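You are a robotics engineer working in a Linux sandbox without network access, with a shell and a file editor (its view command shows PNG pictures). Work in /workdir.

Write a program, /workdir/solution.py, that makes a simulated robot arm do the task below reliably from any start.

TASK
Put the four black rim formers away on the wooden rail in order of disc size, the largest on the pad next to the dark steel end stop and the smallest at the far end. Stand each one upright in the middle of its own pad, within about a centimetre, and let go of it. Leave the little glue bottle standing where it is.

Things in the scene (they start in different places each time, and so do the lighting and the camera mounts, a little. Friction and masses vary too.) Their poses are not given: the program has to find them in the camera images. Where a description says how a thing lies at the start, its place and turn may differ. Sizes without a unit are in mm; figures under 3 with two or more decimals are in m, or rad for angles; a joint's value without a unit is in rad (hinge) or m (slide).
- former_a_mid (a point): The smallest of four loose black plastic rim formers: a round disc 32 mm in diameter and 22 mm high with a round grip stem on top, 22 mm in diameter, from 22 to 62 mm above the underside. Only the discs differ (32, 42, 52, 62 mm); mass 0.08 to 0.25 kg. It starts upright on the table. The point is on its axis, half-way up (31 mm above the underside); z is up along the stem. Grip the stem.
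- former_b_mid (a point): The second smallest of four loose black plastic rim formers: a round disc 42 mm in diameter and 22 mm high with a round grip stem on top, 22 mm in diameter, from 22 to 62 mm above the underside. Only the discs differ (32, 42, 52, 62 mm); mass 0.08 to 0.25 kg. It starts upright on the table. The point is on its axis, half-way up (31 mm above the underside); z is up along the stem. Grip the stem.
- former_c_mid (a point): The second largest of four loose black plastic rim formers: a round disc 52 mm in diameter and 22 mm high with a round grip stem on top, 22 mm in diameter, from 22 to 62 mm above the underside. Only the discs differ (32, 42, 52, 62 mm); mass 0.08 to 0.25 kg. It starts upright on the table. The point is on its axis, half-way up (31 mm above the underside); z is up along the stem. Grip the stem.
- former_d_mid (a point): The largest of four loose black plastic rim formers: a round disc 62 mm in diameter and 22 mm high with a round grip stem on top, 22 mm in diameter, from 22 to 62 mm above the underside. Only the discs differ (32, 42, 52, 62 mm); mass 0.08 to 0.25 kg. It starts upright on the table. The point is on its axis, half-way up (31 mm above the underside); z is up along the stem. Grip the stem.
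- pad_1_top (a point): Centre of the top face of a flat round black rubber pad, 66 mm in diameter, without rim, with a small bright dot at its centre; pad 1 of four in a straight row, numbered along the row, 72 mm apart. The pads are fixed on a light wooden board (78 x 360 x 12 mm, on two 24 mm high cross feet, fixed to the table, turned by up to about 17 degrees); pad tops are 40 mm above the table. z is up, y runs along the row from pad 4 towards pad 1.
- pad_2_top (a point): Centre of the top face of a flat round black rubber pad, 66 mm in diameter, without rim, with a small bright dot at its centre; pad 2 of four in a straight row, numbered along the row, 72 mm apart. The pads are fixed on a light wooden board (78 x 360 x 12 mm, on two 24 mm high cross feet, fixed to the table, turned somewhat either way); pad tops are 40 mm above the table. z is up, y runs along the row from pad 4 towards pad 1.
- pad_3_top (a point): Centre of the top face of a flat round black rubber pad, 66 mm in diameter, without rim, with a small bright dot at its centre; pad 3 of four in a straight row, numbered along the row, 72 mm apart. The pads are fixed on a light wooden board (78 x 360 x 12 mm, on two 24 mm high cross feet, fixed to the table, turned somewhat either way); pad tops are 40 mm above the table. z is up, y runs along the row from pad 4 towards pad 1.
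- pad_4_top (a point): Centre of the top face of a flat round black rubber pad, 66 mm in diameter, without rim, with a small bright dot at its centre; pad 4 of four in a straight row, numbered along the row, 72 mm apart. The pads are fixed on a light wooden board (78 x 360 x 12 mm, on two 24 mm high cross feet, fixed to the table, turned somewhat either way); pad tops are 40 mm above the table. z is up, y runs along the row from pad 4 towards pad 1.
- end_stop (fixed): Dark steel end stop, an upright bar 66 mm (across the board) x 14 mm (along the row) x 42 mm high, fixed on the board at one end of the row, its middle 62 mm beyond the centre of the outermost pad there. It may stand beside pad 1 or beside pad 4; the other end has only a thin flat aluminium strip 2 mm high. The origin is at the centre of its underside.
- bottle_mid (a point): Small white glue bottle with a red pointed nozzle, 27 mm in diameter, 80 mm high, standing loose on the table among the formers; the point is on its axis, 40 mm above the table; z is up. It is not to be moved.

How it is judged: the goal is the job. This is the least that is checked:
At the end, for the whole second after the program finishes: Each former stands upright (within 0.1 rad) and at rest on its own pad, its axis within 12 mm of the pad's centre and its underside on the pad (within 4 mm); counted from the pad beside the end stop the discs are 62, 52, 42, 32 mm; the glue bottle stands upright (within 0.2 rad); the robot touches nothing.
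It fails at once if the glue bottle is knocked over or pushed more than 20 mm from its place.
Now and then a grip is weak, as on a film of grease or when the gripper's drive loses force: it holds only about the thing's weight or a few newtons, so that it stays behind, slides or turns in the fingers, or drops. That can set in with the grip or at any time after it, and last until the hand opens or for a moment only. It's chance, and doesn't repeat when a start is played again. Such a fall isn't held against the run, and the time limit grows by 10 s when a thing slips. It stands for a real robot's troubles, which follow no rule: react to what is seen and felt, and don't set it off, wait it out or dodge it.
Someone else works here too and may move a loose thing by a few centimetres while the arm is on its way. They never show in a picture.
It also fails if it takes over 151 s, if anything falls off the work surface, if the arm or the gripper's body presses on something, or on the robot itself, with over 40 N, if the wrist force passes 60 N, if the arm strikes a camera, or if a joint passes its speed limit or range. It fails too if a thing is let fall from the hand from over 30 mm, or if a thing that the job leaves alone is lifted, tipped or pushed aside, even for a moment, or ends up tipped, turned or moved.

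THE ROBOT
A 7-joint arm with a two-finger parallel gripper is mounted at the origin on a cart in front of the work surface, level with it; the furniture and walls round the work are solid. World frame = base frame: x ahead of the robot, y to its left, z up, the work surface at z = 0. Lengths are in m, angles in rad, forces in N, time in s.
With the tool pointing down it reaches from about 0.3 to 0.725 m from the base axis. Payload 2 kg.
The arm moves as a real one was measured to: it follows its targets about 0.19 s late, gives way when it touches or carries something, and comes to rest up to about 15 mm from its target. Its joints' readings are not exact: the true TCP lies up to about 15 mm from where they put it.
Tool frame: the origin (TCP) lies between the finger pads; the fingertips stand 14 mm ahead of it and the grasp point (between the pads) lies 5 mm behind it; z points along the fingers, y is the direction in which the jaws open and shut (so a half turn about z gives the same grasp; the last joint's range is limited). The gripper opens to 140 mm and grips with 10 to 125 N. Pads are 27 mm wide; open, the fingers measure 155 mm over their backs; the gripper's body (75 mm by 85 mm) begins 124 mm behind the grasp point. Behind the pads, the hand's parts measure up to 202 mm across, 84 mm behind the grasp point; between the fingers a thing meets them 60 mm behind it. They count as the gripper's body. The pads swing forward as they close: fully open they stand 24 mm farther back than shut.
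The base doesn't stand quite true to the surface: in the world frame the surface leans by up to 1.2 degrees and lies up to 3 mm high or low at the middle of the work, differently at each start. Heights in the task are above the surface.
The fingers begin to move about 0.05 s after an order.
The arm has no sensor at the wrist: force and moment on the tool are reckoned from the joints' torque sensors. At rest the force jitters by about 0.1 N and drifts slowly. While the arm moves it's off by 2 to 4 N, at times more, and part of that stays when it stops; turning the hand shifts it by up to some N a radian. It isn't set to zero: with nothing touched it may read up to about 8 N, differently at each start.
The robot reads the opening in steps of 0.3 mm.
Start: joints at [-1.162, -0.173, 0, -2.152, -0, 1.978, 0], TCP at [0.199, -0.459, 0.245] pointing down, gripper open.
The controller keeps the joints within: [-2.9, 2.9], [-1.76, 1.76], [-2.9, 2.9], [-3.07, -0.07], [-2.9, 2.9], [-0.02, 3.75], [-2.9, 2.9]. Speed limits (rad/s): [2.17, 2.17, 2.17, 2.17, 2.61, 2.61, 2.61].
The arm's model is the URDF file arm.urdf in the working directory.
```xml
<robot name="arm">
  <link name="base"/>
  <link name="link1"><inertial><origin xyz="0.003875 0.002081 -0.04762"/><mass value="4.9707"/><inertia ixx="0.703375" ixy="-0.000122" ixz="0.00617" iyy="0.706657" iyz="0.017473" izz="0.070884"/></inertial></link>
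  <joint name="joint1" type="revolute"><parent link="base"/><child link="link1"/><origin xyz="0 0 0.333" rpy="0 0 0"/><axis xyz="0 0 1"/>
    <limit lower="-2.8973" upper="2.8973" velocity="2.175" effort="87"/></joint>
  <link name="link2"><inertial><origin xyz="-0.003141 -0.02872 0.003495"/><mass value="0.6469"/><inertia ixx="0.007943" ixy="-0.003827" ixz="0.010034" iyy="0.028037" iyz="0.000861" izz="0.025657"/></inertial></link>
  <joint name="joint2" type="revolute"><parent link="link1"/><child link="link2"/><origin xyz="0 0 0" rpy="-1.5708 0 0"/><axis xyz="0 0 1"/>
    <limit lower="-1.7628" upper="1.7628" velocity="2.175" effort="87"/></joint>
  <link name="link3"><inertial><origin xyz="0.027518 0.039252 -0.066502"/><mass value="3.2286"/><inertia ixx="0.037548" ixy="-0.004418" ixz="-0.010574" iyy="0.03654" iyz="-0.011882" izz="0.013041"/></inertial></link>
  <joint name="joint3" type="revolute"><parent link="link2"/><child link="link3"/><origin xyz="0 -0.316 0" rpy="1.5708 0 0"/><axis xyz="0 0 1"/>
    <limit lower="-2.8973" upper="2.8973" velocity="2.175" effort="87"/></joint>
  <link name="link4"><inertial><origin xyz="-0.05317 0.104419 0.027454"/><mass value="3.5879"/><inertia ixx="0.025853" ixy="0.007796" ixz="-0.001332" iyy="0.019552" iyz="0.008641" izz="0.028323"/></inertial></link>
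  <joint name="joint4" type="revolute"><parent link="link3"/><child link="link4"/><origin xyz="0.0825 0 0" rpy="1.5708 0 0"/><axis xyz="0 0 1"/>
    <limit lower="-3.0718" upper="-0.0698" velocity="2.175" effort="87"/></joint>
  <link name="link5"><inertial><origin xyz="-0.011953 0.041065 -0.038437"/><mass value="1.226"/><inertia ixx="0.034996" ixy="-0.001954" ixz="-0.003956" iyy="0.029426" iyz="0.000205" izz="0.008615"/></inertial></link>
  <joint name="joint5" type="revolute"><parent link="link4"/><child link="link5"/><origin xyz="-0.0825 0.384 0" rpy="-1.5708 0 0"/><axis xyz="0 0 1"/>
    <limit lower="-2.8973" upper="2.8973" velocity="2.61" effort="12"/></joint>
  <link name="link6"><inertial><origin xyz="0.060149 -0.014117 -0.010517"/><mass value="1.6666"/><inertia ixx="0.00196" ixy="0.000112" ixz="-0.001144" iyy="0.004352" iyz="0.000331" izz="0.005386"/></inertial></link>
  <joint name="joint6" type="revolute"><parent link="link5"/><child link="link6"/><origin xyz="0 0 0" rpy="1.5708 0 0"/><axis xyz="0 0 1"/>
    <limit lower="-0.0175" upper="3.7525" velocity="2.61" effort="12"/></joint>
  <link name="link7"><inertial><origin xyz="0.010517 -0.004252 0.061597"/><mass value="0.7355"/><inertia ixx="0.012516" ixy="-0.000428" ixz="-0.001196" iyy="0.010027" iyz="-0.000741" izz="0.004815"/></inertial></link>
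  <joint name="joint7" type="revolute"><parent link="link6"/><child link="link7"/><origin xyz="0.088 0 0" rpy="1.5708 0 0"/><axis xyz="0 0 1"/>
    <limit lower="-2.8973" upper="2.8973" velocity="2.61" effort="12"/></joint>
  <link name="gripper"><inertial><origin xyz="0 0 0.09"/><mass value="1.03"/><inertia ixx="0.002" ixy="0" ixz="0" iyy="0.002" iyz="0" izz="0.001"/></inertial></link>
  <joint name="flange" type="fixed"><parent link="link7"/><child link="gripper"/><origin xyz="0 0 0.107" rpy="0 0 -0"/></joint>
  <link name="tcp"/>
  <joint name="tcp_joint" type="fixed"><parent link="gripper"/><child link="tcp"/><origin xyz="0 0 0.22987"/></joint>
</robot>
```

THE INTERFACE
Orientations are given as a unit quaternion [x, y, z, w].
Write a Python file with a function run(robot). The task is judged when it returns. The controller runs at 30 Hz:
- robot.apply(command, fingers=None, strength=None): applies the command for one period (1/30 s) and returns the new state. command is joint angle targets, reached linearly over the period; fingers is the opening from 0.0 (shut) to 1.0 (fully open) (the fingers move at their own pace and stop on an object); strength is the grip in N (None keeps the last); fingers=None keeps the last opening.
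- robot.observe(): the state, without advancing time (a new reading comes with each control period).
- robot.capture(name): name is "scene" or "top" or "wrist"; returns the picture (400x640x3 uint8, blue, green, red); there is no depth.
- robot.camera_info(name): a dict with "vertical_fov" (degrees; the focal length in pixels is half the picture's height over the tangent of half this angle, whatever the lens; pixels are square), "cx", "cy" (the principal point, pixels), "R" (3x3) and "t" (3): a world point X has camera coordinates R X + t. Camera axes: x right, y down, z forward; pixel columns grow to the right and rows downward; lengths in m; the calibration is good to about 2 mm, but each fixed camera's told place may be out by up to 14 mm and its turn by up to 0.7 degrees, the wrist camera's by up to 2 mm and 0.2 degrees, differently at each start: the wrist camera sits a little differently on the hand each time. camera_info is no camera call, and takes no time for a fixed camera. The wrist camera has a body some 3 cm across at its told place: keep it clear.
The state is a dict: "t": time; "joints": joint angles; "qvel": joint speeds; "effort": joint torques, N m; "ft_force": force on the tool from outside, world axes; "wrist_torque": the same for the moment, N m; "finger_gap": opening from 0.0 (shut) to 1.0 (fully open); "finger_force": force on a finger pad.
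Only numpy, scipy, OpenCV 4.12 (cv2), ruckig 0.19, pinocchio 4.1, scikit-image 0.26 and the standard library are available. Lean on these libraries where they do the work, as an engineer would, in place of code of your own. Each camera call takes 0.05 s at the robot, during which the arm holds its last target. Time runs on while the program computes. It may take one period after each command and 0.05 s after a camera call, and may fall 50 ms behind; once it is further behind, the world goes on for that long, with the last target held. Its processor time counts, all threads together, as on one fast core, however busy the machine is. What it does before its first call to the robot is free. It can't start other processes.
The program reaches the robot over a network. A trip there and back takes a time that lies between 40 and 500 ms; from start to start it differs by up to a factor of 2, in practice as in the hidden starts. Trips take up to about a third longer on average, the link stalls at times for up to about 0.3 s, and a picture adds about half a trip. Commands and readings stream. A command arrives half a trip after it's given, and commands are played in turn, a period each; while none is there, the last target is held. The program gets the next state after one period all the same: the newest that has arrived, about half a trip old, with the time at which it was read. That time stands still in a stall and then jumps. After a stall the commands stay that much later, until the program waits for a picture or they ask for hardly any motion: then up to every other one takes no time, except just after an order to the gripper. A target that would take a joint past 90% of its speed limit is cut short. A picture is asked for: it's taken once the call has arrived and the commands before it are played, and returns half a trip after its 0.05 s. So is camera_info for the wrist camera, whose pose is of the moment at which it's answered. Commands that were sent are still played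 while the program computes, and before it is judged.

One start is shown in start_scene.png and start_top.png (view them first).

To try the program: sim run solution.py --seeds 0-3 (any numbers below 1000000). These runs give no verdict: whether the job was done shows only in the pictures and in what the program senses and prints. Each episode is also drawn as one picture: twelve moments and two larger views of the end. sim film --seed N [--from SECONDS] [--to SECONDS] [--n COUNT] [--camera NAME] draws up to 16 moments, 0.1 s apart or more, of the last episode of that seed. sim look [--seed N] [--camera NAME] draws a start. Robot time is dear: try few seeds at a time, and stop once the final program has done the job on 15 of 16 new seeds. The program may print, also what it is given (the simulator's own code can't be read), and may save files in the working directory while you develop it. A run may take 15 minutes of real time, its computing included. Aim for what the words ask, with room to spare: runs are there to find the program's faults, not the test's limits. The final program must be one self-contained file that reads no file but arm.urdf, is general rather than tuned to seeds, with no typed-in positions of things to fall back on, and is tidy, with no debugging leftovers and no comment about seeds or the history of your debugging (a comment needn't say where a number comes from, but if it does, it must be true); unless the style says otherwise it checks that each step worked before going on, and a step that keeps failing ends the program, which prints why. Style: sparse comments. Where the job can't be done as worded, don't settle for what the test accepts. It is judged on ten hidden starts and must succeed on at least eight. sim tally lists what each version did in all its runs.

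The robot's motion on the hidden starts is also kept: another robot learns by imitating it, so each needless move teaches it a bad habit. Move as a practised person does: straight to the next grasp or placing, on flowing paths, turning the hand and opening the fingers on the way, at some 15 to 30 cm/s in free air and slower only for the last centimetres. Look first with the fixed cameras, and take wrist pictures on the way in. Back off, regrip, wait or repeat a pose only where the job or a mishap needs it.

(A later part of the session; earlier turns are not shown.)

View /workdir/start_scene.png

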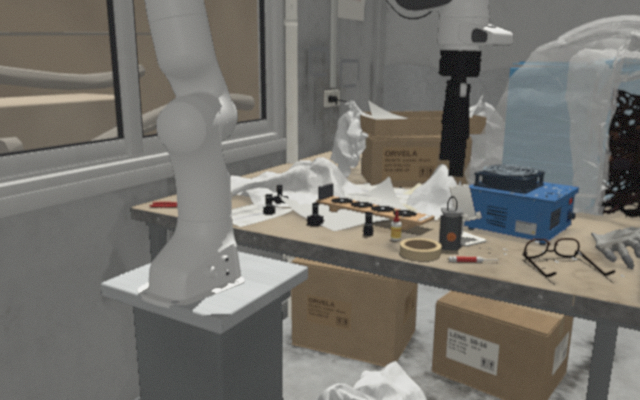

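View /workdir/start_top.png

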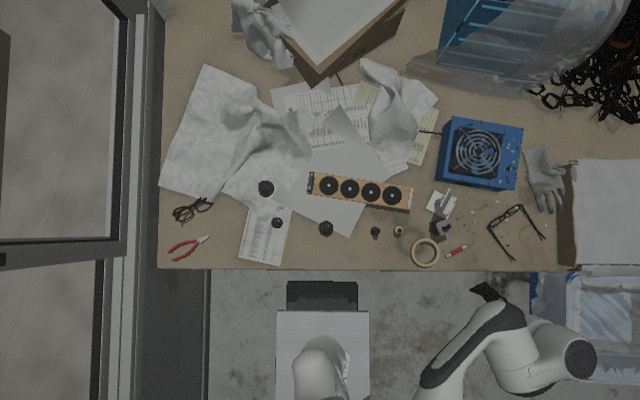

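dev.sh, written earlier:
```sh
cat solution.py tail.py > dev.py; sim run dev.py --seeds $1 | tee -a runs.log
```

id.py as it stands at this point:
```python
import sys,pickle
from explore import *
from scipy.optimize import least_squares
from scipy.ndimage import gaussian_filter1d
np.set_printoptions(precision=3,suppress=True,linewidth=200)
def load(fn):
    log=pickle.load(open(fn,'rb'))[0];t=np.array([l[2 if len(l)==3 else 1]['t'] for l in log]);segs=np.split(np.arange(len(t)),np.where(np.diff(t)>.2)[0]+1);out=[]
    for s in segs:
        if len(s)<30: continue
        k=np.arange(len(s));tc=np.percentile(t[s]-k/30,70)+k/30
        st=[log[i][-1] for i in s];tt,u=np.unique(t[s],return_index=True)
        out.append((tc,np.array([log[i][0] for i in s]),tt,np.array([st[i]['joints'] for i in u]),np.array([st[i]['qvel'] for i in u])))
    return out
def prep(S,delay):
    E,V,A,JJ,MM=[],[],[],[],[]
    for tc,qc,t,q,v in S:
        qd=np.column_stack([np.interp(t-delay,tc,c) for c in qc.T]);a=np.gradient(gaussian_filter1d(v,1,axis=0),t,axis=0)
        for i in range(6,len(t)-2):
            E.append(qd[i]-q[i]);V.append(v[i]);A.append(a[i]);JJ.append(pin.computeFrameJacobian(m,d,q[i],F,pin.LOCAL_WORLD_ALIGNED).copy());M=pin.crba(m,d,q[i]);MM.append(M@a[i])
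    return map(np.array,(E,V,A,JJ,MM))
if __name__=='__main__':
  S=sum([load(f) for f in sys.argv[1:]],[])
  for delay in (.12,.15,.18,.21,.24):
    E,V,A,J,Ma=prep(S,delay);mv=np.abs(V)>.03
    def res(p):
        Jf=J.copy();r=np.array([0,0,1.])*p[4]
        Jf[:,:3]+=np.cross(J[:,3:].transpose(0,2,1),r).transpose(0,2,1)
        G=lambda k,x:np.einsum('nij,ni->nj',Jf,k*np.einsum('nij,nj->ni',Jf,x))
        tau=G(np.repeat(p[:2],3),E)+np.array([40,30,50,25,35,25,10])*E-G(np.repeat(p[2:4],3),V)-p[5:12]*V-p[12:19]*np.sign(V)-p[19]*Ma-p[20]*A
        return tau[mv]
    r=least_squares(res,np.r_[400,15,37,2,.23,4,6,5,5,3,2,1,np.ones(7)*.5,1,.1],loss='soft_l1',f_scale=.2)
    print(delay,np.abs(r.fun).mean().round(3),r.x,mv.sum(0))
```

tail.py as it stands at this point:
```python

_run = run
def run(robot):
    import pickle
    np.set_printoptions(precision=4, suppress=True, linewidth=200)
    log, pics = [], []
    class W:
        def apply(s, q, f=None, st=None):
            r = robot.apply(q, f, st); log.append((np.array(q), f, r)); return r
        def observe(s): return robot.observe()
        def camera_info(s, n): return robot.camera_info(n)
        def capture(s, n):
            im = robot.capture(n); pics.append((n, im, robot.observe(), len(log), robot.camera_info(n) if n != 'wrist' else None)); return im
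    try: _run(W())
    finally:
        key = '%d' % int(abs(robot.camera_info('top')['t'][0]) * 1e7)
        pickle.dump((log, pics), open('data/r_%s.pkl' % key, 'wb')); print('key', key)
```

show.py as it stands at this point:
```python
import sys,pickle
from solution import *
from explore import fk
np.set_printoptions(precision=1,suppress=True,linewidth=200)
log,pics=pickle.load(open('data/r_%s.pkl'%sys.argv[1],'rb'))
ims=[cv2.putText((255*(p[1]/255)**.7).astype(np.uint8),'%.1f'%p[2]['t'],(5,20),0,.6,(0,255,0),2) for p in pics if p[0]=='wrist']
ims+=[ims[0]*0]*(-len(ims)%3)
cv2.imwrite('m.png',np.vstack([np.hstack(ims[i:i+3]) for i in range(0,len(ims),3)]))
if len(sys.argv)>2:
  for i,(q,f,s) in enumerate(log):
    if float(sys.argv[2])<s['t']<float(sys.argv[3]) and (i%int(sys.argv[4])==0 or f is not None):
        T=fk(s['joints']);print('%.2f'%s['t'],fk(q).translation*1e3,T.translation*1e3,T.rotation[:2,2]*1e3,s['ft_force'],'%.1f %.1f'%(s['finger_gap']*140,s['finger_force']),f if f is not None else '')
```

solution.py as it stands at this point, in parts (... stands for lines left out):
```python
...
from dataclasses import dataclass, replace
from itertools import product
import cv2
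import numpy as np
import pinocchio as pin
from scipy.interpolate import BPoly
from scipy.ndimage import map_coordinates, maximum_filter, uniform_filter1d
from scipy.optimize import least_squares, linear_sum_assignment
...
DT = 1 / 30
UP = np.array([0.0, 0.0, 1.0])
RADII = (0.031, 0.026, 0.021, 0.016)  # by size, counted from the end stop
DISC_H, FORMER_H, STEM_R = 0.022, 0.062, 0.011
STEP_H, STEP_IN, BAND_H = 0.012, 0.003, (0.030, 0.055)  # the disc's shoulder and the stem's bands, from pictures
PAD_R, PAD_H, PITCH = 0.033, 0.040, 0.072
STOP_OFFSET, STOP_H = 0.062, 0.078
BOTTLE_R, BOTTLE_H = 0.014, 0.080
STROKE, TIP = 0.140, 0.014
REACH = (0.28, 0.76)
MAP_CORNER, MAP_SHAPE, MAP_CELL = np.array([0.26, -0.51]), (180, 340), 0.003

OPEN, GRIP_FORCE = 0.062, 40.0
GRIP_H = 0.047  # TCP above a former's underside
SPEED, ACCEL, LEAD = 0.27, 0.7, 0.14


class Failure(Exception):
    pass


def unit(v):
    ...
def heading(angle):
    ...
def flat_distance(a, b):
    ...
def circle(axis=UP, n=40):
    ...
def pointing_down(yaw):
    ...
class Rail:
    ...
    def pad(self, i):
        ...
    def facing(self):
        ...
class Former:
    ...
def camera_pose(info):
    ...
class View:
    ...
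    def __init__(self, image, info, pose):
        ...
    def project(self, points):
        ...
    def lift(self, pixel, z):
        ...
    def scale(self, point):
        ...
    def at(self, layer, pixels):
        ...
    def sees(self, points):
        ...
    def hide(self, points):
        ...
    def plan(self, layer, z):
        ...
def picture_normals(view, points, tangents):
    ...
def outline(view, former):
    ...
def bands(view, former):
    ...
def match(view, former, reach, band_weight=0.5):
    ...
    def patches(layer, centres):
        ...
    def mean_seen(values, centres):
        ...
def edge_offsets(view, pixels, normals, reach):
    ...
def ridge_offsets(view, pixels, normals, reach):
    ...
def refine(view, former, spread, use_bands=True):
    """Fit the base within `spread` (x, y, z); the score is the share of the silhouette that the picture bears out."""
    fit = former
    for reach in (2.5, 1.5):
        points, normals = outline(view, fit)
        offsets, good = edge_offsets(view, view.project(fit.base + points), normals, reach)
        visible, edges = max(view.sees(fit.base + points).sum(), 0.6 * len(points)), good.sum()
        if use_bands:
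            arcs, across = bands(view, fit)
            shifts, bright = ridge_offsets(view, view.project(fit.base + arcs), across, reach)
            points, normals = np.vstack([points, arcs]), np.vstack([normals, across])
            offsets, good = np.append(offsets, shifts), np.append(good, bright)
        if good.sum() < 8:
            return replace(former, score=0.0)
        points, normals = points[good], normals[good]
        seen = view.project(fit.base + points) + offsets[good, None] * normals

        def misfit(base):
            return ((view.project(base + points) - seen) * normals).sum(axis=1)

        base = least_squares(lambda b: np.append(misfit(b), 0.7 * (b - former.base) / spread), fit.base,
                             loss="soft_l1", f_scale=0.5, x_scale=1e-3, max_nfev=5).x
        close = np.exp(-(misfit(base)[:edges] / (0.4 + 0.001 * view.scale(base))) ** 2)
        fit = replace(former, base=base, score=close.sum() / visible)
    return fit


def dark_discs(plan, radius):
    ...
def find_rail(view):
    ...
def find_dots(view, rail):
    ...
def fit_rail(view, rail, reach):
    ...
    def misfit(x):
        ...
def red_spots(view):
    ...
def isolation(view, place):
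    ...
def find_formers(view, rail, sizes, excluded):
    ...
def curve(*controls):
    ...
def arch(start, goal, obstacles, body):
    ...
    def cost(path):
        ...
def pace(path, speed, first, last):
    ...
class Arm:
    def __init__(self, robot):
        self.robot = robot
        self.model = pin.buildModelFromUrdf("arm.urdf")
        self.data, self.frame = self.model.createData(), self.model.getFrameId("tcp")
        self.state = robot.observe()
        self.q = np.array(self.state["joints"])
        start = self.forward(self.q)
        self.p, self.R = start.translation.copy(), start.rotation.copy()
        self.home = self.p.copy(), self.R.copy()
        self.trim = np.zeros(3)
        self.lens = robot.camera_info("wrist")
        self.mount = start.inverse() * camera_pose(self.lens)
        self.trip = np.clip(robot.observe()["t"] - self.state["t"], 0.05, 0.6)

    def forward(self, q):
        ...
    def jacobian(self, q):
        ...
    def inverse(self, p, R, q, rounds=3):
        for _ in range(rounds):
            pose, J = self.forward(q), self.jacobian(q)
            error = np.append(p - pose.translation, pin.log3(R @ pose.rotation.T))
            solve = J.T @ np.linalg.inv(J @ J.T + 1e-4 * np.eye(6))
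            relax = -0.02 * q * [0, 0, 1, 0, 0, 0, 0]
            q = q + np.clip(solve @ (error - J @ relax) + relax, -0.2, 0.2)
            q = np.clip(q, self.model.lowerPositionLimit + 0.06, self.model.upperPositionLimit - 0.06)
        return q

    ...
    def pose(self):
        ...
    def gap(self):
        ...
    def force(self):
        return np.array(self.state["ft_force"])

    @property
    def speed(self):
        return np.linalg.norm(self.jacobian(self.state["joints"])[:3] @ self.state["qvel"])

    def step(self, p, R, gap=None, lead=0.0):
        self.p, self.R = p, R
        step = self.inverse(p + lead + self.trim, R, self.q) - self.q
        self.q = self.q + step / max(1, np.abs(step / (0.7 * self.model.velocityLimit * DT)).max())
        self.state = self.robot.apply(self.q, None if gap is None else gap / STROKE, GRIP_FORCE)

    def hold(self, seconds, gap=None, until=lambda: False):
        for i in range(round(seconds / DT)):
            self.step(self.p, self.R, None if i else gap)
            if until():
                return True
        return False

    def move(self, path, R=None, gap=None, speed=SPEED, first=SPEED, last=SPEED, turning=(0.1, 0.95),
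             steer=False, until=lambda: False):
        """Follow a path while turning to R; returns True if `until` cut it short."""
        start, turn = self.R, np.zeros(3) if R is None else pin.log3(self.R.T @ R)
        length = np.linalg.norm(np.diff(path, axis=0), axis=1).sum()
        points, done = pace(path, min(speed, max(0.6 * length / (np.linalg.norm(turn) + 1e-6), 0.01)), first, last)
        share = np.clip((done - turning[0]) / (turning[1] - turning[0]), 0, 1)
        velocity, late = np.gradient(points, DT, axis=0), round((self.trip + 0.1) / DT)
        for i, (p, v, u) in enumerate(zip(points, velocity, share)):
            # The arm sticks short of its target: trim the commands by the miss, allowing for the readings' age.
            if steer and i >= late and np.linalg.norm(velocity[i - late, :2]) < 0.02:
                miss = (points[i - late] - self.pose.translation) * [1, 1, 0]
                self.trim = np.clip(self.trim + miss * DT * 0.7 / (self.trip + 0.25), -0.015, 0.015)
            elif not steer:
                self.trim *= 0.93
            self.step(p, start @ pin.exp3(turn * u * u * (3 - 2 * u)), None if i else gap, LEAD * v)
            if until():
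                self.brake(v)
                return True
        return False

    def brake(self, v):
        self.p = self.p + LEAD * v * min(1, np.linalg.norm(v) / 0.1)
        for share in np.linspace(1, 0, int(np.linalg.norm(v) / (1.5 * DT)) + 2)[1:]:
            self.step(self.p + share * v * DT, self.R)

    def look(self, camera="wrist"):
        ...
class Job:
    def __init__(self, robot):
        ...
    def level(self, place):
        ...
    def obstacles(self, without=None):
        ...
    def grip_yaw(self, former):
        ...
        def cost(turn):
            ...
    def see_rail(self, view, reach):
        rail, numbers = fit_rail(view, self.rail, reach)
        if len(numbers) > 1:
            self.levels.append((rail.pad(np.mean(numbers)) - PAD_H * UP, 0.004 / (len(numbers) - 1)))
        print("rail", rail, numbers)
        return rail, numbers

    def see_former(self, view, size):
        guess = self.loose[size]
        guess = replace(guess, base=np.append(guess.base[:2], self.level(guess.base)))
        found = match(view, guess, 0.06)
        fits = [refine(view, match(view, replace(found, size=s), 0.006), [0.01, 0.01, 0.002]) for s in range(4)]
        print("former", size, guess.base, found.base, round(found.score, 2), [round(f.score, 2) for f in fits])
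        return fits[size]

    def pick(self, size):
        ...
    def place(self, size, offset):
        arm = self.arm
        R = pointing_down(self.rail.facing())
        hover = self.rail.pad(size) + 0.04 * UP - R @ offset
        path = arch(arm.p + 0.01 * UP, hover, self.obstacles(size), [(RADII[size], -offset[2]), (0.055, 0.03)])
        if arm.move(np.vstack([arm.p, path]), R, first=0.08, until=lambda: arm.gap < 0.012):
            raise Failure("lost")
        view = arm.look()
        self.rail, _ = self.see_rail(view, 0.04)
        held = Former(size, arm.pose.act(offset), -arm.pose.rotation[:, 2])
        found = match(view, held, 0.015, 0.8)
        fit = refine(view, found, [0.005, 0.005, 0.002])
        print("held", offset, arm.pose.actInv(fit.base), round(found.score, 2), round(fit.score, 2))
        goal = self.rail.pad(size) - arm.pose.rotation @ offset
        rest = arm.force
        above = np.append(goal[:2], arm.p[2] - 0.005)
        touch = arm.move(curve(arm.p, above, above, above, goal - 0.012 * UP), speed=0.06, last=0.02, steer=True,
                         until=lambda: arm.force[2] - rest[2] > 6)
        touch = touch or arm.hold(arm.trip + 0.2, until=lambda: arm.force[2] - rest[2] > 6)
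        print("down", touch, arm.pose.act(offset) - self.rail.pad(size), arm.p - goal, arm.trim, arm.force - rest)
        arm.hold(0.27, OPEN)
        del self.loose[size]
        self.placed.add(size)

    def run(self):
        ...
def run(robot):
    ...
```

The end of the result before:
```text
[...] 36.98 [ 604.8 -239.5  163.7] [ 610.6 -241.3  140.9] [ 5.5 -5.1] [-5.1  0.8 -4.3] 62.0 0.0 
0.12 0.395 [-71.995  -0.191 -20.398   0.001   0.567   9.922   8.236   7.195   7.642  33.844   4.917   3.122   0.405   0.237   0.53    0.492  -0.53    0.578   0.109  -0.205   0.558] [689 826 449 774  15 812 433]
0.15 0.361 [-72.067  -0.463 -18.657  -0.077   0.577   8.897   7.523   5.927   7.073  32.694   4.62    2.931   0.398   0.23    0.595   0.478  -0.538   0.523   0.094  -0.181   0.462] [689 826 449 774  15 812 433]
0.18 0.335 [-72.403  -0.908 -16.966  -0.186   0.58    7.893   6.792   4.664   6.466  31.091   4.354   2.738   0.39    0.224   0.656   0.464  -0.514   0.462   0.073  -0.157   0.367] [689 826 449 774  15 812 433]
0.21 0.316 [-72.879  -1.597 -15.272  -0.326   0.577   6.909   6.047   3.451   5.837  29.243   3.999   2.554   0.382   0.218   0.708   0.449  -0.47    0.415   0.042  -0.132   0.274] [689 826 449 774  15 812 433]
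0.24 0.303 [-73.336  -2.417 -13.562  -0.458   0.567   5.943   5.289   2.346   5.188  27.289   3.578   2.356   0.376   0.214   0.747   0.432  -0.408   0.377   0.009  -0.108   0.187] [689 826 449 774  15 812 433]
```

```bash
cd /workdir; cat > id2.py <<'E'
import os;os.environ['OMP_NUM_THREADS']='1';os.environ['OPENBLAS_NUM_THREADS']='1'
from id import *
from multiprocessing import Pool
KQ=np.array([40,30,50,25,35,25,10.])
def mats(p,q):
    J=pin.computeFrameJacobian(m,d,q,F,pin.LOCAL_WORLD_ALIGNED).copy()
    J[:3]+=np.cross(J[3:].T,[0,0,p[4]]).T
    return J.T@(np.repeat(p[:2],3)[:,None]*J)+np.diag(KQ*p[22]),J.T@(np.repeat(p[2:4],3)[:,None]*J)+np.diag(p[5:12]),pin.crba(m,d,q)+p[19]*np.eye(7)
def sim(p,seg):
    tc,qc,t,qm,vm=seg;dt=1/90;ts=np.arange(t[0],t[-1]+dt,dt);qd=np.column_stack([np.interp(ts+dt-p[20],tc,c) for c in qc.T])
    q=qm[0].copy();v=vm[0]*0;out=[]
    for i in range(len(ts)):
        out.append(q)
        if i%6==0: K,D,M=mats(p,q);A=M/dt+D+K*dt
        b=M@v/dt+K@(qd[i]-q);w=v
        for _ in range(2): w=np.linalg.solve(A+np.diag(p[12:19]/np.sqrt(w*w+p[21]**2)),b)
        v=w;q=q+v*dt
    out=np.array(out);return np.column_stack([np.interp(t,ts,c) for c in out.T])
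def res(x):
    p=x*P0;r=[]
    for s,J in zip(S,JS):
        e=sim(p,s)-s[3];r+=[(e/.004).ravel(),(np.einsum('nij,nj->ni',J,e)/.002).ravel()]
    return np.concatenate(r+[(x-1)*1])
P0=np.r_[400,15,37,2,.23,4,6,5,5,3,2,1,.5,.5,.5,.5,.5,.5,.2,.1,.16,.01,1]
if __name__=='__main__':
    S=sum([load(f) for f in sys.argv[1:]],[])
    S=[s for s in S if np.abs(np.interp(s[2],s[0],s[0])-s[2]).max()<.05 and np.diff(s[2]).max()<.1]
    print(len(S),sum(len(s[0]) for s in S))
    JS=[np.array([pin.computeFrameJacobian(m,d,q,F,pin.LOCAL_WORLD_ALIGNED)[:3].copy() for q in s[3]]) for s in S]
    with Pool(4) as pool:
        def jac(x):
            R=pool.map(res,[x]+[x+.01*e for e in np.eye(len(x))]);return (np.array(R[1:])-R[0]).T/.01
        r=least_squares(res,np.ones(len(P0)),jac,bounds=(0.01,20),loss='soft_l1',max_nfev=25)
    print(np.abs(res(np.ones(len(P0)))).mean(),np.abs(r.fun).mean(),r.x*P0);np.save('P.npy',r.x*P0)
E
time python id2.py data/e0.pkl
```

```text
9 534
4.188980684715288 1.184042770756378 [298.041   0.15   42.206   1.02    0.255   6.278   7.004   7.528   6.211   2.996   3.409   1.292   0.711   1.067   0.566   0.937   1.101   0.359   0.616   0.403   0.16    0.      0.824]

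real	0m40.437s
user	2m5.673s
sys	0m0.518s
```

```bash
cd /workdir; python - <<'E'
s=open('solution.py').read()
s=s.replace("SPEED, ACCEL, LEAD = 0.27, 0.7, 0.14","""SPEED, ACCEL = 0.27, 0.6

# The arm as springs, dampers and dry friction, fitted to logged moves.
TCP_SPRING, TCP_DAMPER, ARMATURE = 300.0, 42.0, 0.3
JOINT_SPRING = np.diag([33.0, 25, 41, 21, 29, 21, 8])
JOINT_DAMPER = np.diag([6.3, 7.0, 7.5, 6.2, 3.0, 3.4, 1.3])
JOINT_FRICTION = 0.85 * np.array([0.7, 1.05, 0.55, 0.95, 0.5, 0.36, 0.3])""")
a=s.index("    def step(self");b=s.index("    def hold(")
s=s[:a]+'''    def step(self, p, R, gap=None):
        """One period towards a pose, leading the joints by what their friction, damping and inertia take."""
        self.p, self.R = p, R
        q = self.inverse(p + self.trim, R, self.q)
        v = np.clip((q - self.q) / DT, -1.3, 1.3)
        J = self.jacobian(q)[:3]
        inertia = pin.crba(self.model, self.data, q) + ARMATURE * np.eye(7)
        torque = (JOINT_FRICTION * np.tanh(v / 0.015) + (JOINT_DAMPER + TCP_DAMPER * J.T @ J) @ v
                  + 0.7 * inertia @ np.clip((v - self.v) / DT, -3, 3))
        self.lead += 0.5 * (np.linalg.solve(JOINT_SPRING + TCP_SPRING * J.T @ J, torque) - self.lead)
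        self.q, self.v = self.q + v * DT, v
        self.state = self.robot.apply(self.q + self.lead, None if gap is None else gap / STROKE, GRIP_FORCE)

'''+s[b:]
s=s.replace("self.trim = np.zeros(3)","self.trim, self.v, self.lead = np.zeros(3), np.zeros(7), np.zeros(7)")
s=s.replace(", None if i else gap, LEAD * v)",", None if i else gap)").replace("        self.p = self.p + LEAD * v * min(1, np.linalg.norm(v) / 0.1)\n","")
s=s.replace("relax = -0.02 * q * [0, 0, 1, 0, 0, 0, 0]","relax = -0.002 * q * [0, 0, 1, 0, 0, 0, 0]")
# priors outside the robust loss
s=s.replace('''        base = least_squares(lambda b: np.append(misfit(b), 0.7 * (b - former.base) / spread), fit.base,
                             loss="soft_l1", f_scale=0.5, x_scale=1e-3, max_nfev=5).x''','''        base = least_squares(lambda b: np.append(np.tanh(misfit(b)), 2 * (b - former.base) / spread), fit.base,
                             x_scale=1e-3, max_nfev=5).x''')
s=s.replace("[0.01, 0.01, 0.002]","[0.02, 0.02, 0.002]").replace("[0.005, 0.005, 0.002]","[0.01, 0.01, 0.002]")
s=s.replace("goal - 0.012 * UP","goal - 0.02 * UP").replace("[round(f.score, 2) for f in fits]","np.round([f.score for f in fits], 2), fits[size].base")
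s=s.replace('print("rail", rail, numbers)','print("rail", rail.centre, round(rail.angle, 3), np.array(numbers))')
open('solution.py','w').write(s)
s=open('tail.py').read()
s=s.replace("log.append((np.array(q), f, r))","log.append((np.array(q), f, r)); ref.append(ARM[0].p.copy())").replace("log, pics = [], []","log, pics, ref, ARM = [], [], [], []\n    init = Arm.__init__\n    Arm.__init__ = lambda s, r: (ARM.append(s), init(s, r))[1]").replace("(log, pics)","(log, pics, ref, ARM[0].trip)").replace("print('key', key)","print('key', key, 'trip', ARM[0].trip)")
open('tail.py','w').write(s)
E
sed -i 's/^log,pics=/log,pics,ref,trip=/; s/fk(q).translation\*1e3,T/ref[i]*1e3,T/' show.py
bash dev.sh 27
```

```text
seed 27: ran (9.77 s, 0.23 s of it while the program computed)
  peaks (forces smoothed over 0.04 s; joint_speed as a share of its limit): {'wrist_N': 6.12, 'joint_speed': 0.38}; upsets: ['former_d was moved 32 mm at 3.3 s']
  printed:
    rail [ 0.5651 -0.0124  0.0374] 1.449 [1 2 3]
    former 0 [ 0.5875  0.2566 -0.0021] [ 0.5653  0.2862 -0.0021] 0.25 [0.26 0.   0.17 0.34] [ 0.5629  0.2882 -0.0021]
    grip 0.021119999999999996 16.23105078935623 [-0.0049  0.0036  0.0477] [0.0063 0.0022 0.    ] [-4.7763 -0.3451  8.3305]
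    Stopped: lost
    key 15897 trip 0.1
seed 27 drawn, picture: /workdir/pics/film_6_27.png
1 run
```

```bash
cd /workdir; python show.py 15897 0 20 3 | cut -c1-120
```

View /workdir/m.png

View /workdir/pics/film_6_27.png

```text
0.62 [ 198.9 -459.1  245.6] [ 198.9 -459.1  245.6] [ 0.4 -0.9] [-0.1 -1.3  0.5] 139.9 0.0 0.44285714285714284
0.72 [ 199.  -459.   246.6] [ 198.9 -459.1  245.6] [ 0.4 -0.9] [-0.1 -1.5  0.5] 139.9 0.0 
0.79 [ 201.  -455.3  248.5] [ 198.9 -459.1  245.6] [ 0.4 -0.9] [-0.1 -1.4  0.6] 139.9 0.0 
0.92 [ 206.1 -446.3  248.4] [ 198.9 -459.1  245.6] [ 0.4 -0.9] [-0.1 -1.5  0.3] 117.8 0.0 
1.02 [ 214.  -432.4  247.1] [ 199.1 -459.2  245.9] [ 0.6 -1.5] [-0.4 -1.8 -0.5] 90.4 0.0 
1.12 [ 224.8 -413.3  244.7] [ 201.7 -457.7  247.9] [ 1.4 -5.4] [-1.6 -3.4 -0.7] 67.7 0.0 
1.21 [ 237.5 -390.7  241.5] [ 208.  -448.8  249.3] [ 0.4 -9.1] [-1.6 -3.  -0.3] 62.0 0.0 
1.30 [ 250.7 -367.4  238. ] [ 217.2 -434.2  248.8] [ -1.2 -16.1] [-1.5 -0.8  1.8] 62.0 0.0 
1.42 [ 263.8 -344.1  234.4] [ 231.3 -408.3  245.8] [ -6.7 -26.8] [-2.7 -1.8  3.4] 62.0 0.0 
1.52 [ 277.  -320.8  230.8] [ 244.1 -381.7  241.8] [-13.9 -34.6] [-2.3 -1.1  1.2] 62.0 0.0 
1.62 [ 290.1 -297.6  227. ] [ 256.9 -354.3  237.2] [-17.1 -37. ] [-2.6 -0.8  0.5] 62.0 0.0 
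1.72 [ 303.3 -274.3  223.3] [ 268.7 -329.6  232.8] [-17.8 -37.6] [-1.5 -0.9  1.5] 62.0 0.0 
1.79 [ 316.4 -251.   219.5] [ 277.4 -312.2  229.6] [-17.6 -37.7] [-1.3 -0.9  0.1] 62.0 0.0 
1.89 [ 329.6 -227.7  215.7] [ 289.6 -289.6  225.5] [-17.  -37.7] [ 0.8 -1.3  0.1] 62.0 0.0 
2.02 [ 342.7 -204.5  211.8] [ 306.8 -259.1  220.3] [-16.  -37.4] [-2.7 -1.7  1.4] 62.0 0.0 
2.12 [ 355.9 -181.2  208. ] [ 319.  -237.8  216.7] [-15.3 -37. ] [-1.7 -1.8  0.4] 62.0 0.0 
2.22 [ 369.  -157.9  204.1] [ 332.3 -214.4  212.8] [-14.3 -36.3] [-2.8 -1.7  1. ] 62.0 0.0 
2.32 [ 382.2 -134.7  200.2] [ 345.5 -191.   209. ] [-13.  -35.4] [-3.6 -0.7  1.4] 62.0 0.0 
2.42 [ 395.3 -111.4  196.3] [ 357.6 -167.6  205.5] [-12.6 -34.6] [-4.6  0.9  1.4] 62.0 0.0 
2.52 [408.4 -88.1 192.3] [ 369.  -144.2  200.1] [-15.5 -32. ] [-1.6 -0.9  1.7] 62.0 0.0 
2.62 [421.6 -64.9 188.4] [ 382.  -118.8  193.7] [-22.6 -26.2] [-0.3 -0.3  1.1] 62.0 0.0 
2.72 [434.7 -41.6 184.4] [394.8 -97.9 189.6] [-25.7 -20.5] [-1.8  1.2  1.3] 62.0 0.0 
2.82 [447.8 -18.4 180.5] [409.2 -75.3 185.4] [-27. -15.] [ 0.7 -0.9  1.3] 62.0 0.0 
2.90 [461.    4.9 176.5] [420.9 -56.3 181.9] [-27.5 -10.8] [-1.7 -0.4  1.6] 62.0 0.0 
3.02 [474.1  28.1 172.5] [436.9 -28.3 177. ] [-27.3  -2.1] [-0.3  0.  -0.2] 62.0 0.0 
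3.12 [487.2  51.4 168.4] [451.   -1.4 172.8] [-26.5  10.1] [-0.7  0.7 -1.1] 62.0 0.0 
3.23 [500.4  74.6 164.4] [463.8  22.8 169.2] [-26.8  19.3] [-1.4  0.7  0.5] 62.0 0.0 
3.32 [513.5  97.8 160.3] [475.3  43.5 165.8] [-28.2  23.7] [-2.3  1.1 -0. ] 62.0 0.0 
3.41 [526.6 121.1 156.1] [486.9  63.6 162.3] [-30.3  26.6] [-3.8  2.1  0.1] 62.0 0.0 
3.52 [539.7 144.3 152. ] [500.8  86.8 158. ] [-33.5  29.1] [-2.6  1.9  2.3] 62.0 0.0 
3.62 [552.8 167.5 147.7] [513.9 107.9 153.8] [-36.6  30.7] [-3.8  2.4  0.3] 62.0 0.0 
3.72 [565.9 190.7 143.3] [528.4 129.3 149.3] [-36.3  32.3] [-3.   1.5  1.9] 62.0 0.0 
3.83 [578.5 213.  138.9] [544.2 152.8 143.7] [-36.6  33.3] [-2.5  2.5  0.3] 62.0 0.0 
3.92 [589.  231.5 134.9] [557.1 175.5 138.2] [-41.3  32.5] [-3.2  1.7  1.2] 62.0 0.0 
4.03 [596.5 244.8 131.5] [569.7 198.3 132.5] [-46.1  29.9] [-1.5  2.5  1.2] 62.0 0.0 
4.10 [601.1 252.9 128.5] [579.2 215.1 128.1] [-48.2  27.1] [-2.3  2.1  0.7] 62.0 0.0 
4.22 [602.4 255.2 125.6] [592.9 241.7 121.7] [-45.5  26.2] [-2.4  3.5  1.3] 62.0 0.0 
4.32 [602.4 255.3 125. ] [599.9 256.1 119. ] [-39.3  26.8] [-2.5  2.2  0.9] 62.0 0.0 
4.42 [602.4 255.3 125. ] [604.1 265.1 117.8] [-31.7  25.3] [-1.5  5.   0.9] 62.0 0.0 
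4.50 [602.4 255.3 125. ] [604.2 266.2 117.6] [-29.8  22.9] [-2.2  4.6  1. ] 62.0 0.0 
5.12 [602.1 255.5 124.9] [602.1 257.8 124.7] [-12.9   4.4] [-1.   4.5  0.6] 62.0 0.0 
5.22 [599.6 257.6 123.9] [602.1 257.5 124.3] [-13.1   4.2] [-1.   4.8  1. ] 62.0 0.0 
5.32 [592.9 263.2 121.4] [602.  257.4 124.1] [-13.1   4.1] [-1.   4.8  1.3] 62.0 0.0 
5.42 [582.9 271.5 117.5] [602.1 258.1 123.6] [-9.2  4.8] [-0.8  3.7  1.4] 62.0 0.0 
5.53 [572.6 280.1 113.2] [599.2 261.6 121.8] [-1.3  5. ] [1.2 2.4 2.3] 62.0 0.0 
5.59 [565.6 286.  107.2] [593.9 266.3 119.7] [3.9 3.6] [1.4 2.4 2.9] 62.0 0.0 
5.72 [563.4 287.8  96.5] [577.9 278.9 114.1] [10.5 -2.4] [-0.9  3.2  2.7] 62.0 0.0 
5.83 [563.  288.1  83.1] [563.4 288.8 108.5] [11.1 -8.1] [-0.8  4.2  2.4] 62.0 0.0 
5.92 [562.9 288.2  71.9] [556.3 292.6 102.4] [ 7.8 -9.2] [-1.1  6.2  3. ] 62.0 0.0 
5.99 [562.9 288.2  63.5] [555.2 291.   94.1] [ 2.6 -7.4] [-0.5  5.   3.2] 62.0 0.0 
6.12 [562.9 288.2  57.3] [557.8 285.8  74.2] [-7.4  0.3] [-0.9  3.6  2.9] 62.0 0.0 
6.21 [562.9 288.2  52.6] [559.  283.5  60.8] [-13.6   2.8] [-0.9  2.7  2.1] 62.0 0.0 
6.32 [562.9 288.2  48.6] [559.  282.3  50.4] [-19.1   2.7] [-1.1  2.9  2. ] 62.0 0.0 
6.41 [562.9 288.2  45.7] [559.7 282.2  46.3] [-21.5   0.3] [-2.   3.7  1.4] 62.0 0.0 
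6.50 [562.9 288.2  44.9] [561.5 284.   44.8] [-20.4  -0.2] [-3.   3.1  2.1] 62.0 0.0 
6.59 [562.9 288.2  44.9] [562.8 286.2  43.7] [-19.4  -0.1] [-3.3  3.1  2. ] 62.0 0.0 
6.64 [562.9 288.2  44.9] [563.3 287.2  42.8] [-19.5  -0.4] [-2.9  3.3  1.7] 62.0 0.0 0.0
6.71 [562.9 288.2  44.9] [563.7 288.3  41.4] [-20.2  -0.7] [-3.2  3.2  1.3] 62.0 0.0 
6.82 [562.9 288.2  44.9] [564.9 289.7  40.7] [-19.4  -0.4] [-2.9  3.1  0.6] 62.0 0.0 
6.90 [562.9 288.2  44.9] [565.6 290.   41.2] [-17.7   0.1] [-3.2  3.2  0.4] 59.7 0.0 
7.03 [562.9 288.2  44.9] [568.2 291.4  45.2] [-8.3  1.8] [-4.   3.8  0. ] 29.4 0.1 
7.12 [562.9 288.2  45.1] [568.9 291.5  46.2] [-5.5  0.9] [-2.6  4.3 -1. ] 20.1 39.0 
7.21 [562.9 288.2  47.1] [568.9 291.4  46. ] [-5.1 -0.3] [-3.2  4.4  2.3] 20.1 39.4 
7.33 [562.9 288.2  54.1] [569.  291.5  46. ] [-4.2 -1.1] [-3.2  5.4  0.8] 20.8 29.1 
7.42 [562.9 288.   67.2] [569.1 291.5  45.6] [-1.5 -0.8] [-2.9  4.5  1.1] 21.8 5.8 
7.51 [562.9 286.2  83.8] [568.3 291.1  45.9] [ 0.7 -1.5] [-2.4  5.  -0.6] 21.8 5.4 
7.60 [562.9 279.9  97.9] [568.5 290.5  49.8] [ 6.2 -3.1] [-1.7  4.5 -2.1] 21.8 5.0 
7.71 [562.9 268.  108.7] [568.5 289.8  62.9] [ 8.5 -3.8] [-1.6  5.2 -3.6] 21.8 4.3 
7.78 [562.8 249.1 117.2] [568.1 288.8  75.6] [ 7.5 -4.3] [-2.6  5.9 -2. ] 21.4 4.0 
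7.78 [562.7 224.4 123.4] [568.1 288.8  75.6] [ 7.5 -4.3] [-2.6  5.9 -2. ] 21.4 4.0 
8.00 [562.6 202.3 127.2] [573.1 271.2 116.3] [23.6  2.7] [-1.5  5.8  2.5] 0.0 0.0 
8.12 [562.6 193.4 128.6] [572.7 249.3 124.4] [25.4  0.3] [-1.9  3.3  1.3] 0.0 0.0
```

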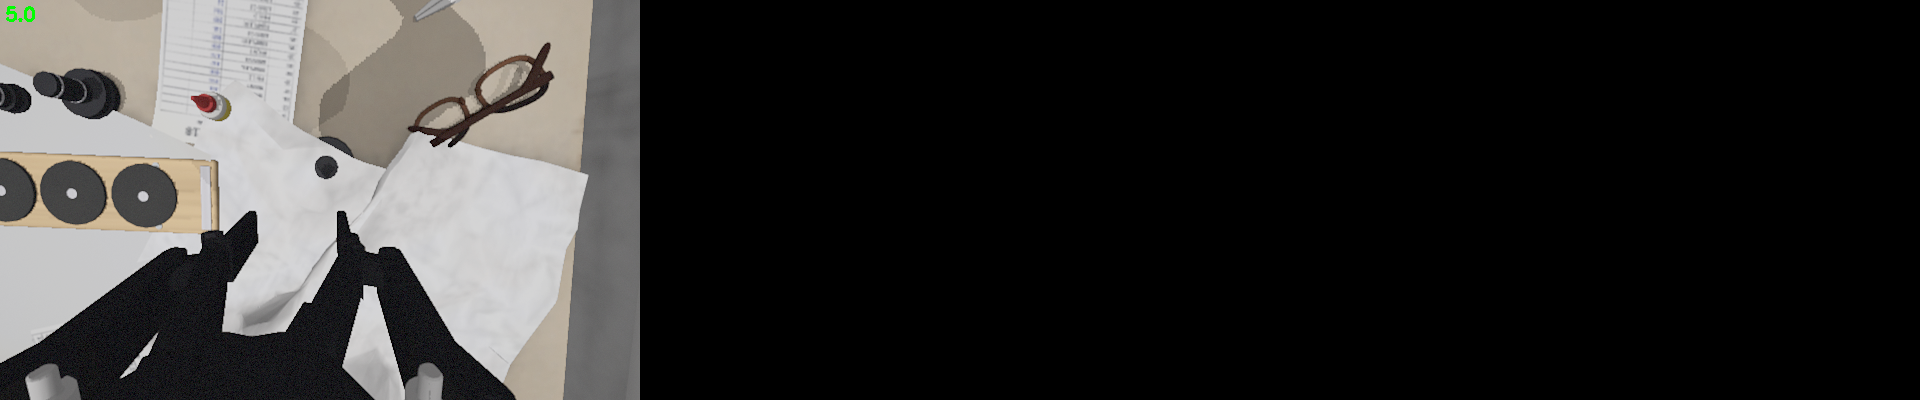

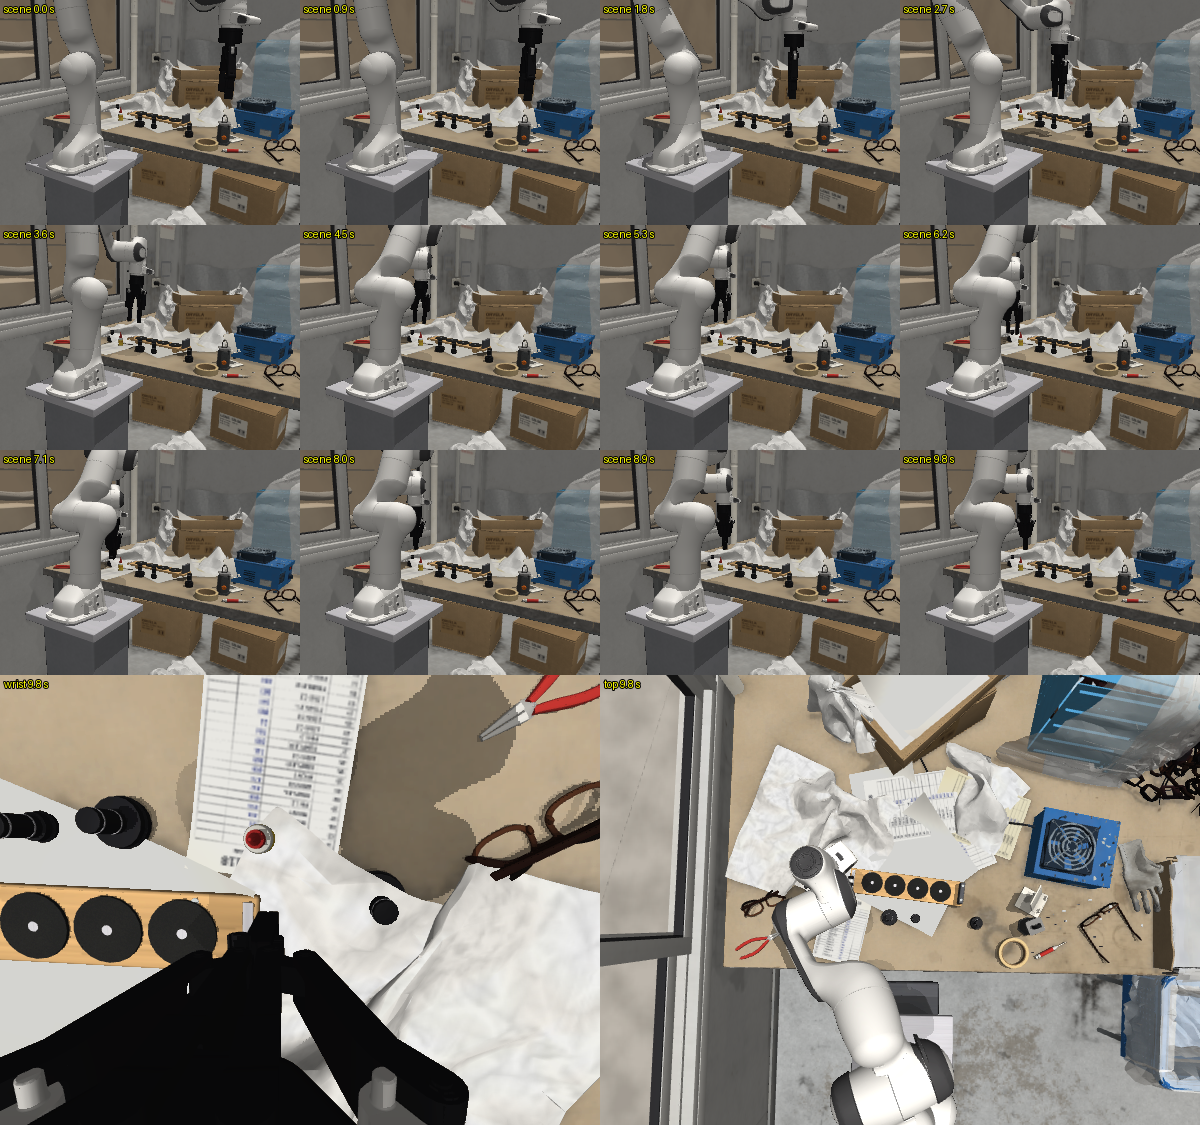

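```bash
cd /workdir; cat > id3.py <<'E'
import os;os.environ['OMP_NUM_THREADS']='1';os.environ['OPENBLAS_NUM_THREADS']='1'
from id import *
from multiprocessing import Pool
def load(fn,run):
    log=pickle.load(open(fn,'rb'))[0];t=np.array([l[-1]['t'] for l in log]);dt=np.diff(t,prepend=t[0]);out=[]
    stall=np.zeros(len(t),bool);stall[2:]=(t[2:]==t[:-2])
    starts=[0]+[i for i in range(1,len(t)) if dt[i]>.2 and not stall[i-1]]
    for a,b in zip(starts,starts[1:]+[len(t)]):
        s=np.arange(a,b);bad=np.where(stall[s]|np.array([abs(log[i][-1]['ft_force'][2]-log[a][-1]['ft_force'][2])>8 or log[i][-1]['finger_force']>0 for i in s]))[0]
        if len(bad): s=s[:max(bad[0]-3,0)]
        if len(s)<30: continue
        k=np.arange(len(s));tc=np.percentile(t[s]-k/30,70)+k/30
        st=[log[i][-1] for i in s];tt,u=np.unique(t[s],return_index=True)
        out.append((tc,np.array([log[i][0] for i in s]),tt,np.array([st[i]['joints'] for i in u]),np.array([st[i]['qvel'] for i in u]),run))
    return out
def mats(p,q):
    J=pin.computeFrameJacobian(m,d,q,F,pin.LOCAL_WORLD_ALIGNED).copy()
    J[:3]+=np.cross(J[3:].T,[0,0,p[4]]).T
    g=np.abs(pin.computeGeneralizedGravity(m,d,q))
    return J.T@(np.repeat(p[:2],3)[:,None]*J)+np.diag(p[22:29]),J.T@(np.repeat(p[2:4],3)[:,None]*J)+np.diag(p[5:12]),pin.crba(m,d,q)+np.diag([p[19]]*4+[p[20]]*3),p[12:19]+p[29]*g
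def sim(p,seg):
    tc,qc,t,qm,vm,run=seg;dt=1/90;ts=np.arange(t[0],t[-1]+dt,dt);qd=np.column_stack([np.interp(ts+dt-p[33+run],tc,c) for c in qc.T])
    q=qm[0].copy();v=vm[0]*0;out=[];bias=np.zeros(7);bias[[1,3,5]]=p[30:33]-1
    for i in range(len(ts)):
        out.append(q)
        if i%6==0: K,D,M,f=mats(p,q);A=M/dt+D+K*dt
        b=M@v/dt+K@(qd[i]-q)+bias;w=v
        for _ in range(2): w=np.linalg.solve(A+np.diag(f/np.sqrt(w*w+p[21]**2)),b)
        v=w;q=q+v*dt
    out=np.array(out);return np.column_stack([np.interp(t,ts,c) for c in out.T])
def res(x):
    p=x*P0;r=[]
    for s,J in zip(S,JS):
        e=sim(p,s)-s[3];r+=[(e/.004).ravel(),(np.einsum('nij,nj->ni',J,e)/.002).ravel()]
    return np.concatenate(r+[(x-1)*2])
P0=np.r_[400,15,37,2,.23,4,6,5,5,3,2,1,.7,.7,.7,.7,.5,.4,.4,.3,.1,.005,40,30,50,25,35,25,10,.01,1,1,1,[.17]*(len(sys.argv)-1)]
if __name__=='__main__':
    S=sum([load(f,i) for i,f in enumerate(sys.argv[1:])],[])
    print([(s[5],len(s[0])) for s in S])
    JS=[np.array([pin.computeFrameJacobian(m,d,q,F,pin.LOCAL_WORLD_ALIGNED)[:3].copy() for q in s[3]]) for s in S]
    with Pool(4) as pool:
        def jac(x):
            R=pool.map(res,[x]+[x+.01*e for e in np.eye(len(x))]);return (np.array(R[1:])-R[0]).T/.01
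        r=least_squares(res,np.ones(len(P0)),jac,bounds=(0.01,20),loss='soft_l1',max_nfev=40)
    p=r.x*P0;print(np.abs(r.fun).mean());np.save('P.npy',p)
    for n,a,b in(('Kx,Dx,off',0,5),('D',5,12),('f',12,19),('arm,v0',19,22),('K',22,29),('load,bias',29,33),('delay',33,99)):print(n,p[a:b])
    for s,J in zip(S,JS):
        e=sim(p,s)-s[3];print(s[5],np.abs(e).mean(0)*1e3,np.einsum('nij,nj->ni',J,e)[-1]*1e3)
E
time python id3.py data/e0.pkl data/r_504394.pkl data/r_15897.pkl
```

```text
[(0, 81), (0, 59), (0, 67), (0, 64), (0, 88), (0, 58), (0, 51), (0, 41), (1, 89), (1, 48), (1, 47), (1, 46), (2, 118), (2, 54)]
0.2871531957604791
Kx,Dx,off [500.688  17.892  41.01    2.198   0.249]
D [4.825 8.147 9.649 7.74  5.107 2.08  0.804]
f [0.891 0.845 0.974 0.896 1.428 0.678 0.376]
arm,v0 [0.109 0.002 0.   ]
K [30.649 25.987 96.73  34.32  48.308 26.195  5.475]
load,bias [0.011 1.855 0.688 1.046]
delay [0.224 0.243 0.278]
0 [3.171 1.51  0.985 1.027 0.088 1.399 0.308] [-0.115 -0.893  0.172]
0 [1.01  1.637 0.927 1.814 0.029 0.446 0.105] [ 0.424 -0.588  0.597]
0 [0.721 1.746 0.673 1.935 0.025 1.093 0.382] [-0.119  0.118 -0.545]
0 [1.38  2.361 0.485 4.138 0.009 1.715 0.287] [0.564 0.87  0.819]
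0 [1.012 1.828 0.397 2.166 0.055 0.641 0.323] [-1.12   0.647  0.28 ]
0 [3.674 1.737 0.501 2.089 0.01  0.591 0.774] [-1.434  2.159  0.715]
0 [0.333 0.721 0.632 1.716 0.036 0.537 0.788] [-0.203 -0.133  0.179]
0 [0.064 0.337 0.157 0.334 0.03  0.78  0.83 ] [-0.089 -0.105 -0.05 ]
1 [1.368 1.494 1.29  0.874 0.369 0.443 1.187] [-1.434 -1.633  0.229]
1 [1.445 1.533 1.038 0.79  0.184 2.758 0.764] [-0.854 -0.927 -0.563]
1 [0.102 1.055 0.379 1.199 0.224 2.171 1.139] [-0.247  0.227 -0.586]
1 [1.023 0.665 0.882 0.971 0.071 1.747 0.025] [ 0.105  1.246 -0.245]
2 [1.424 1.518 2.008 1.455 1.335 0.934 1.737] [-0.767  0.614  1.065]
2 [1.071 1.691 1.027 1.837 0.4   0.993 1.386] [0.209 1.457 0.035]

real	1m7.955s
user	3m32.868s
sys	0m0.563s
```

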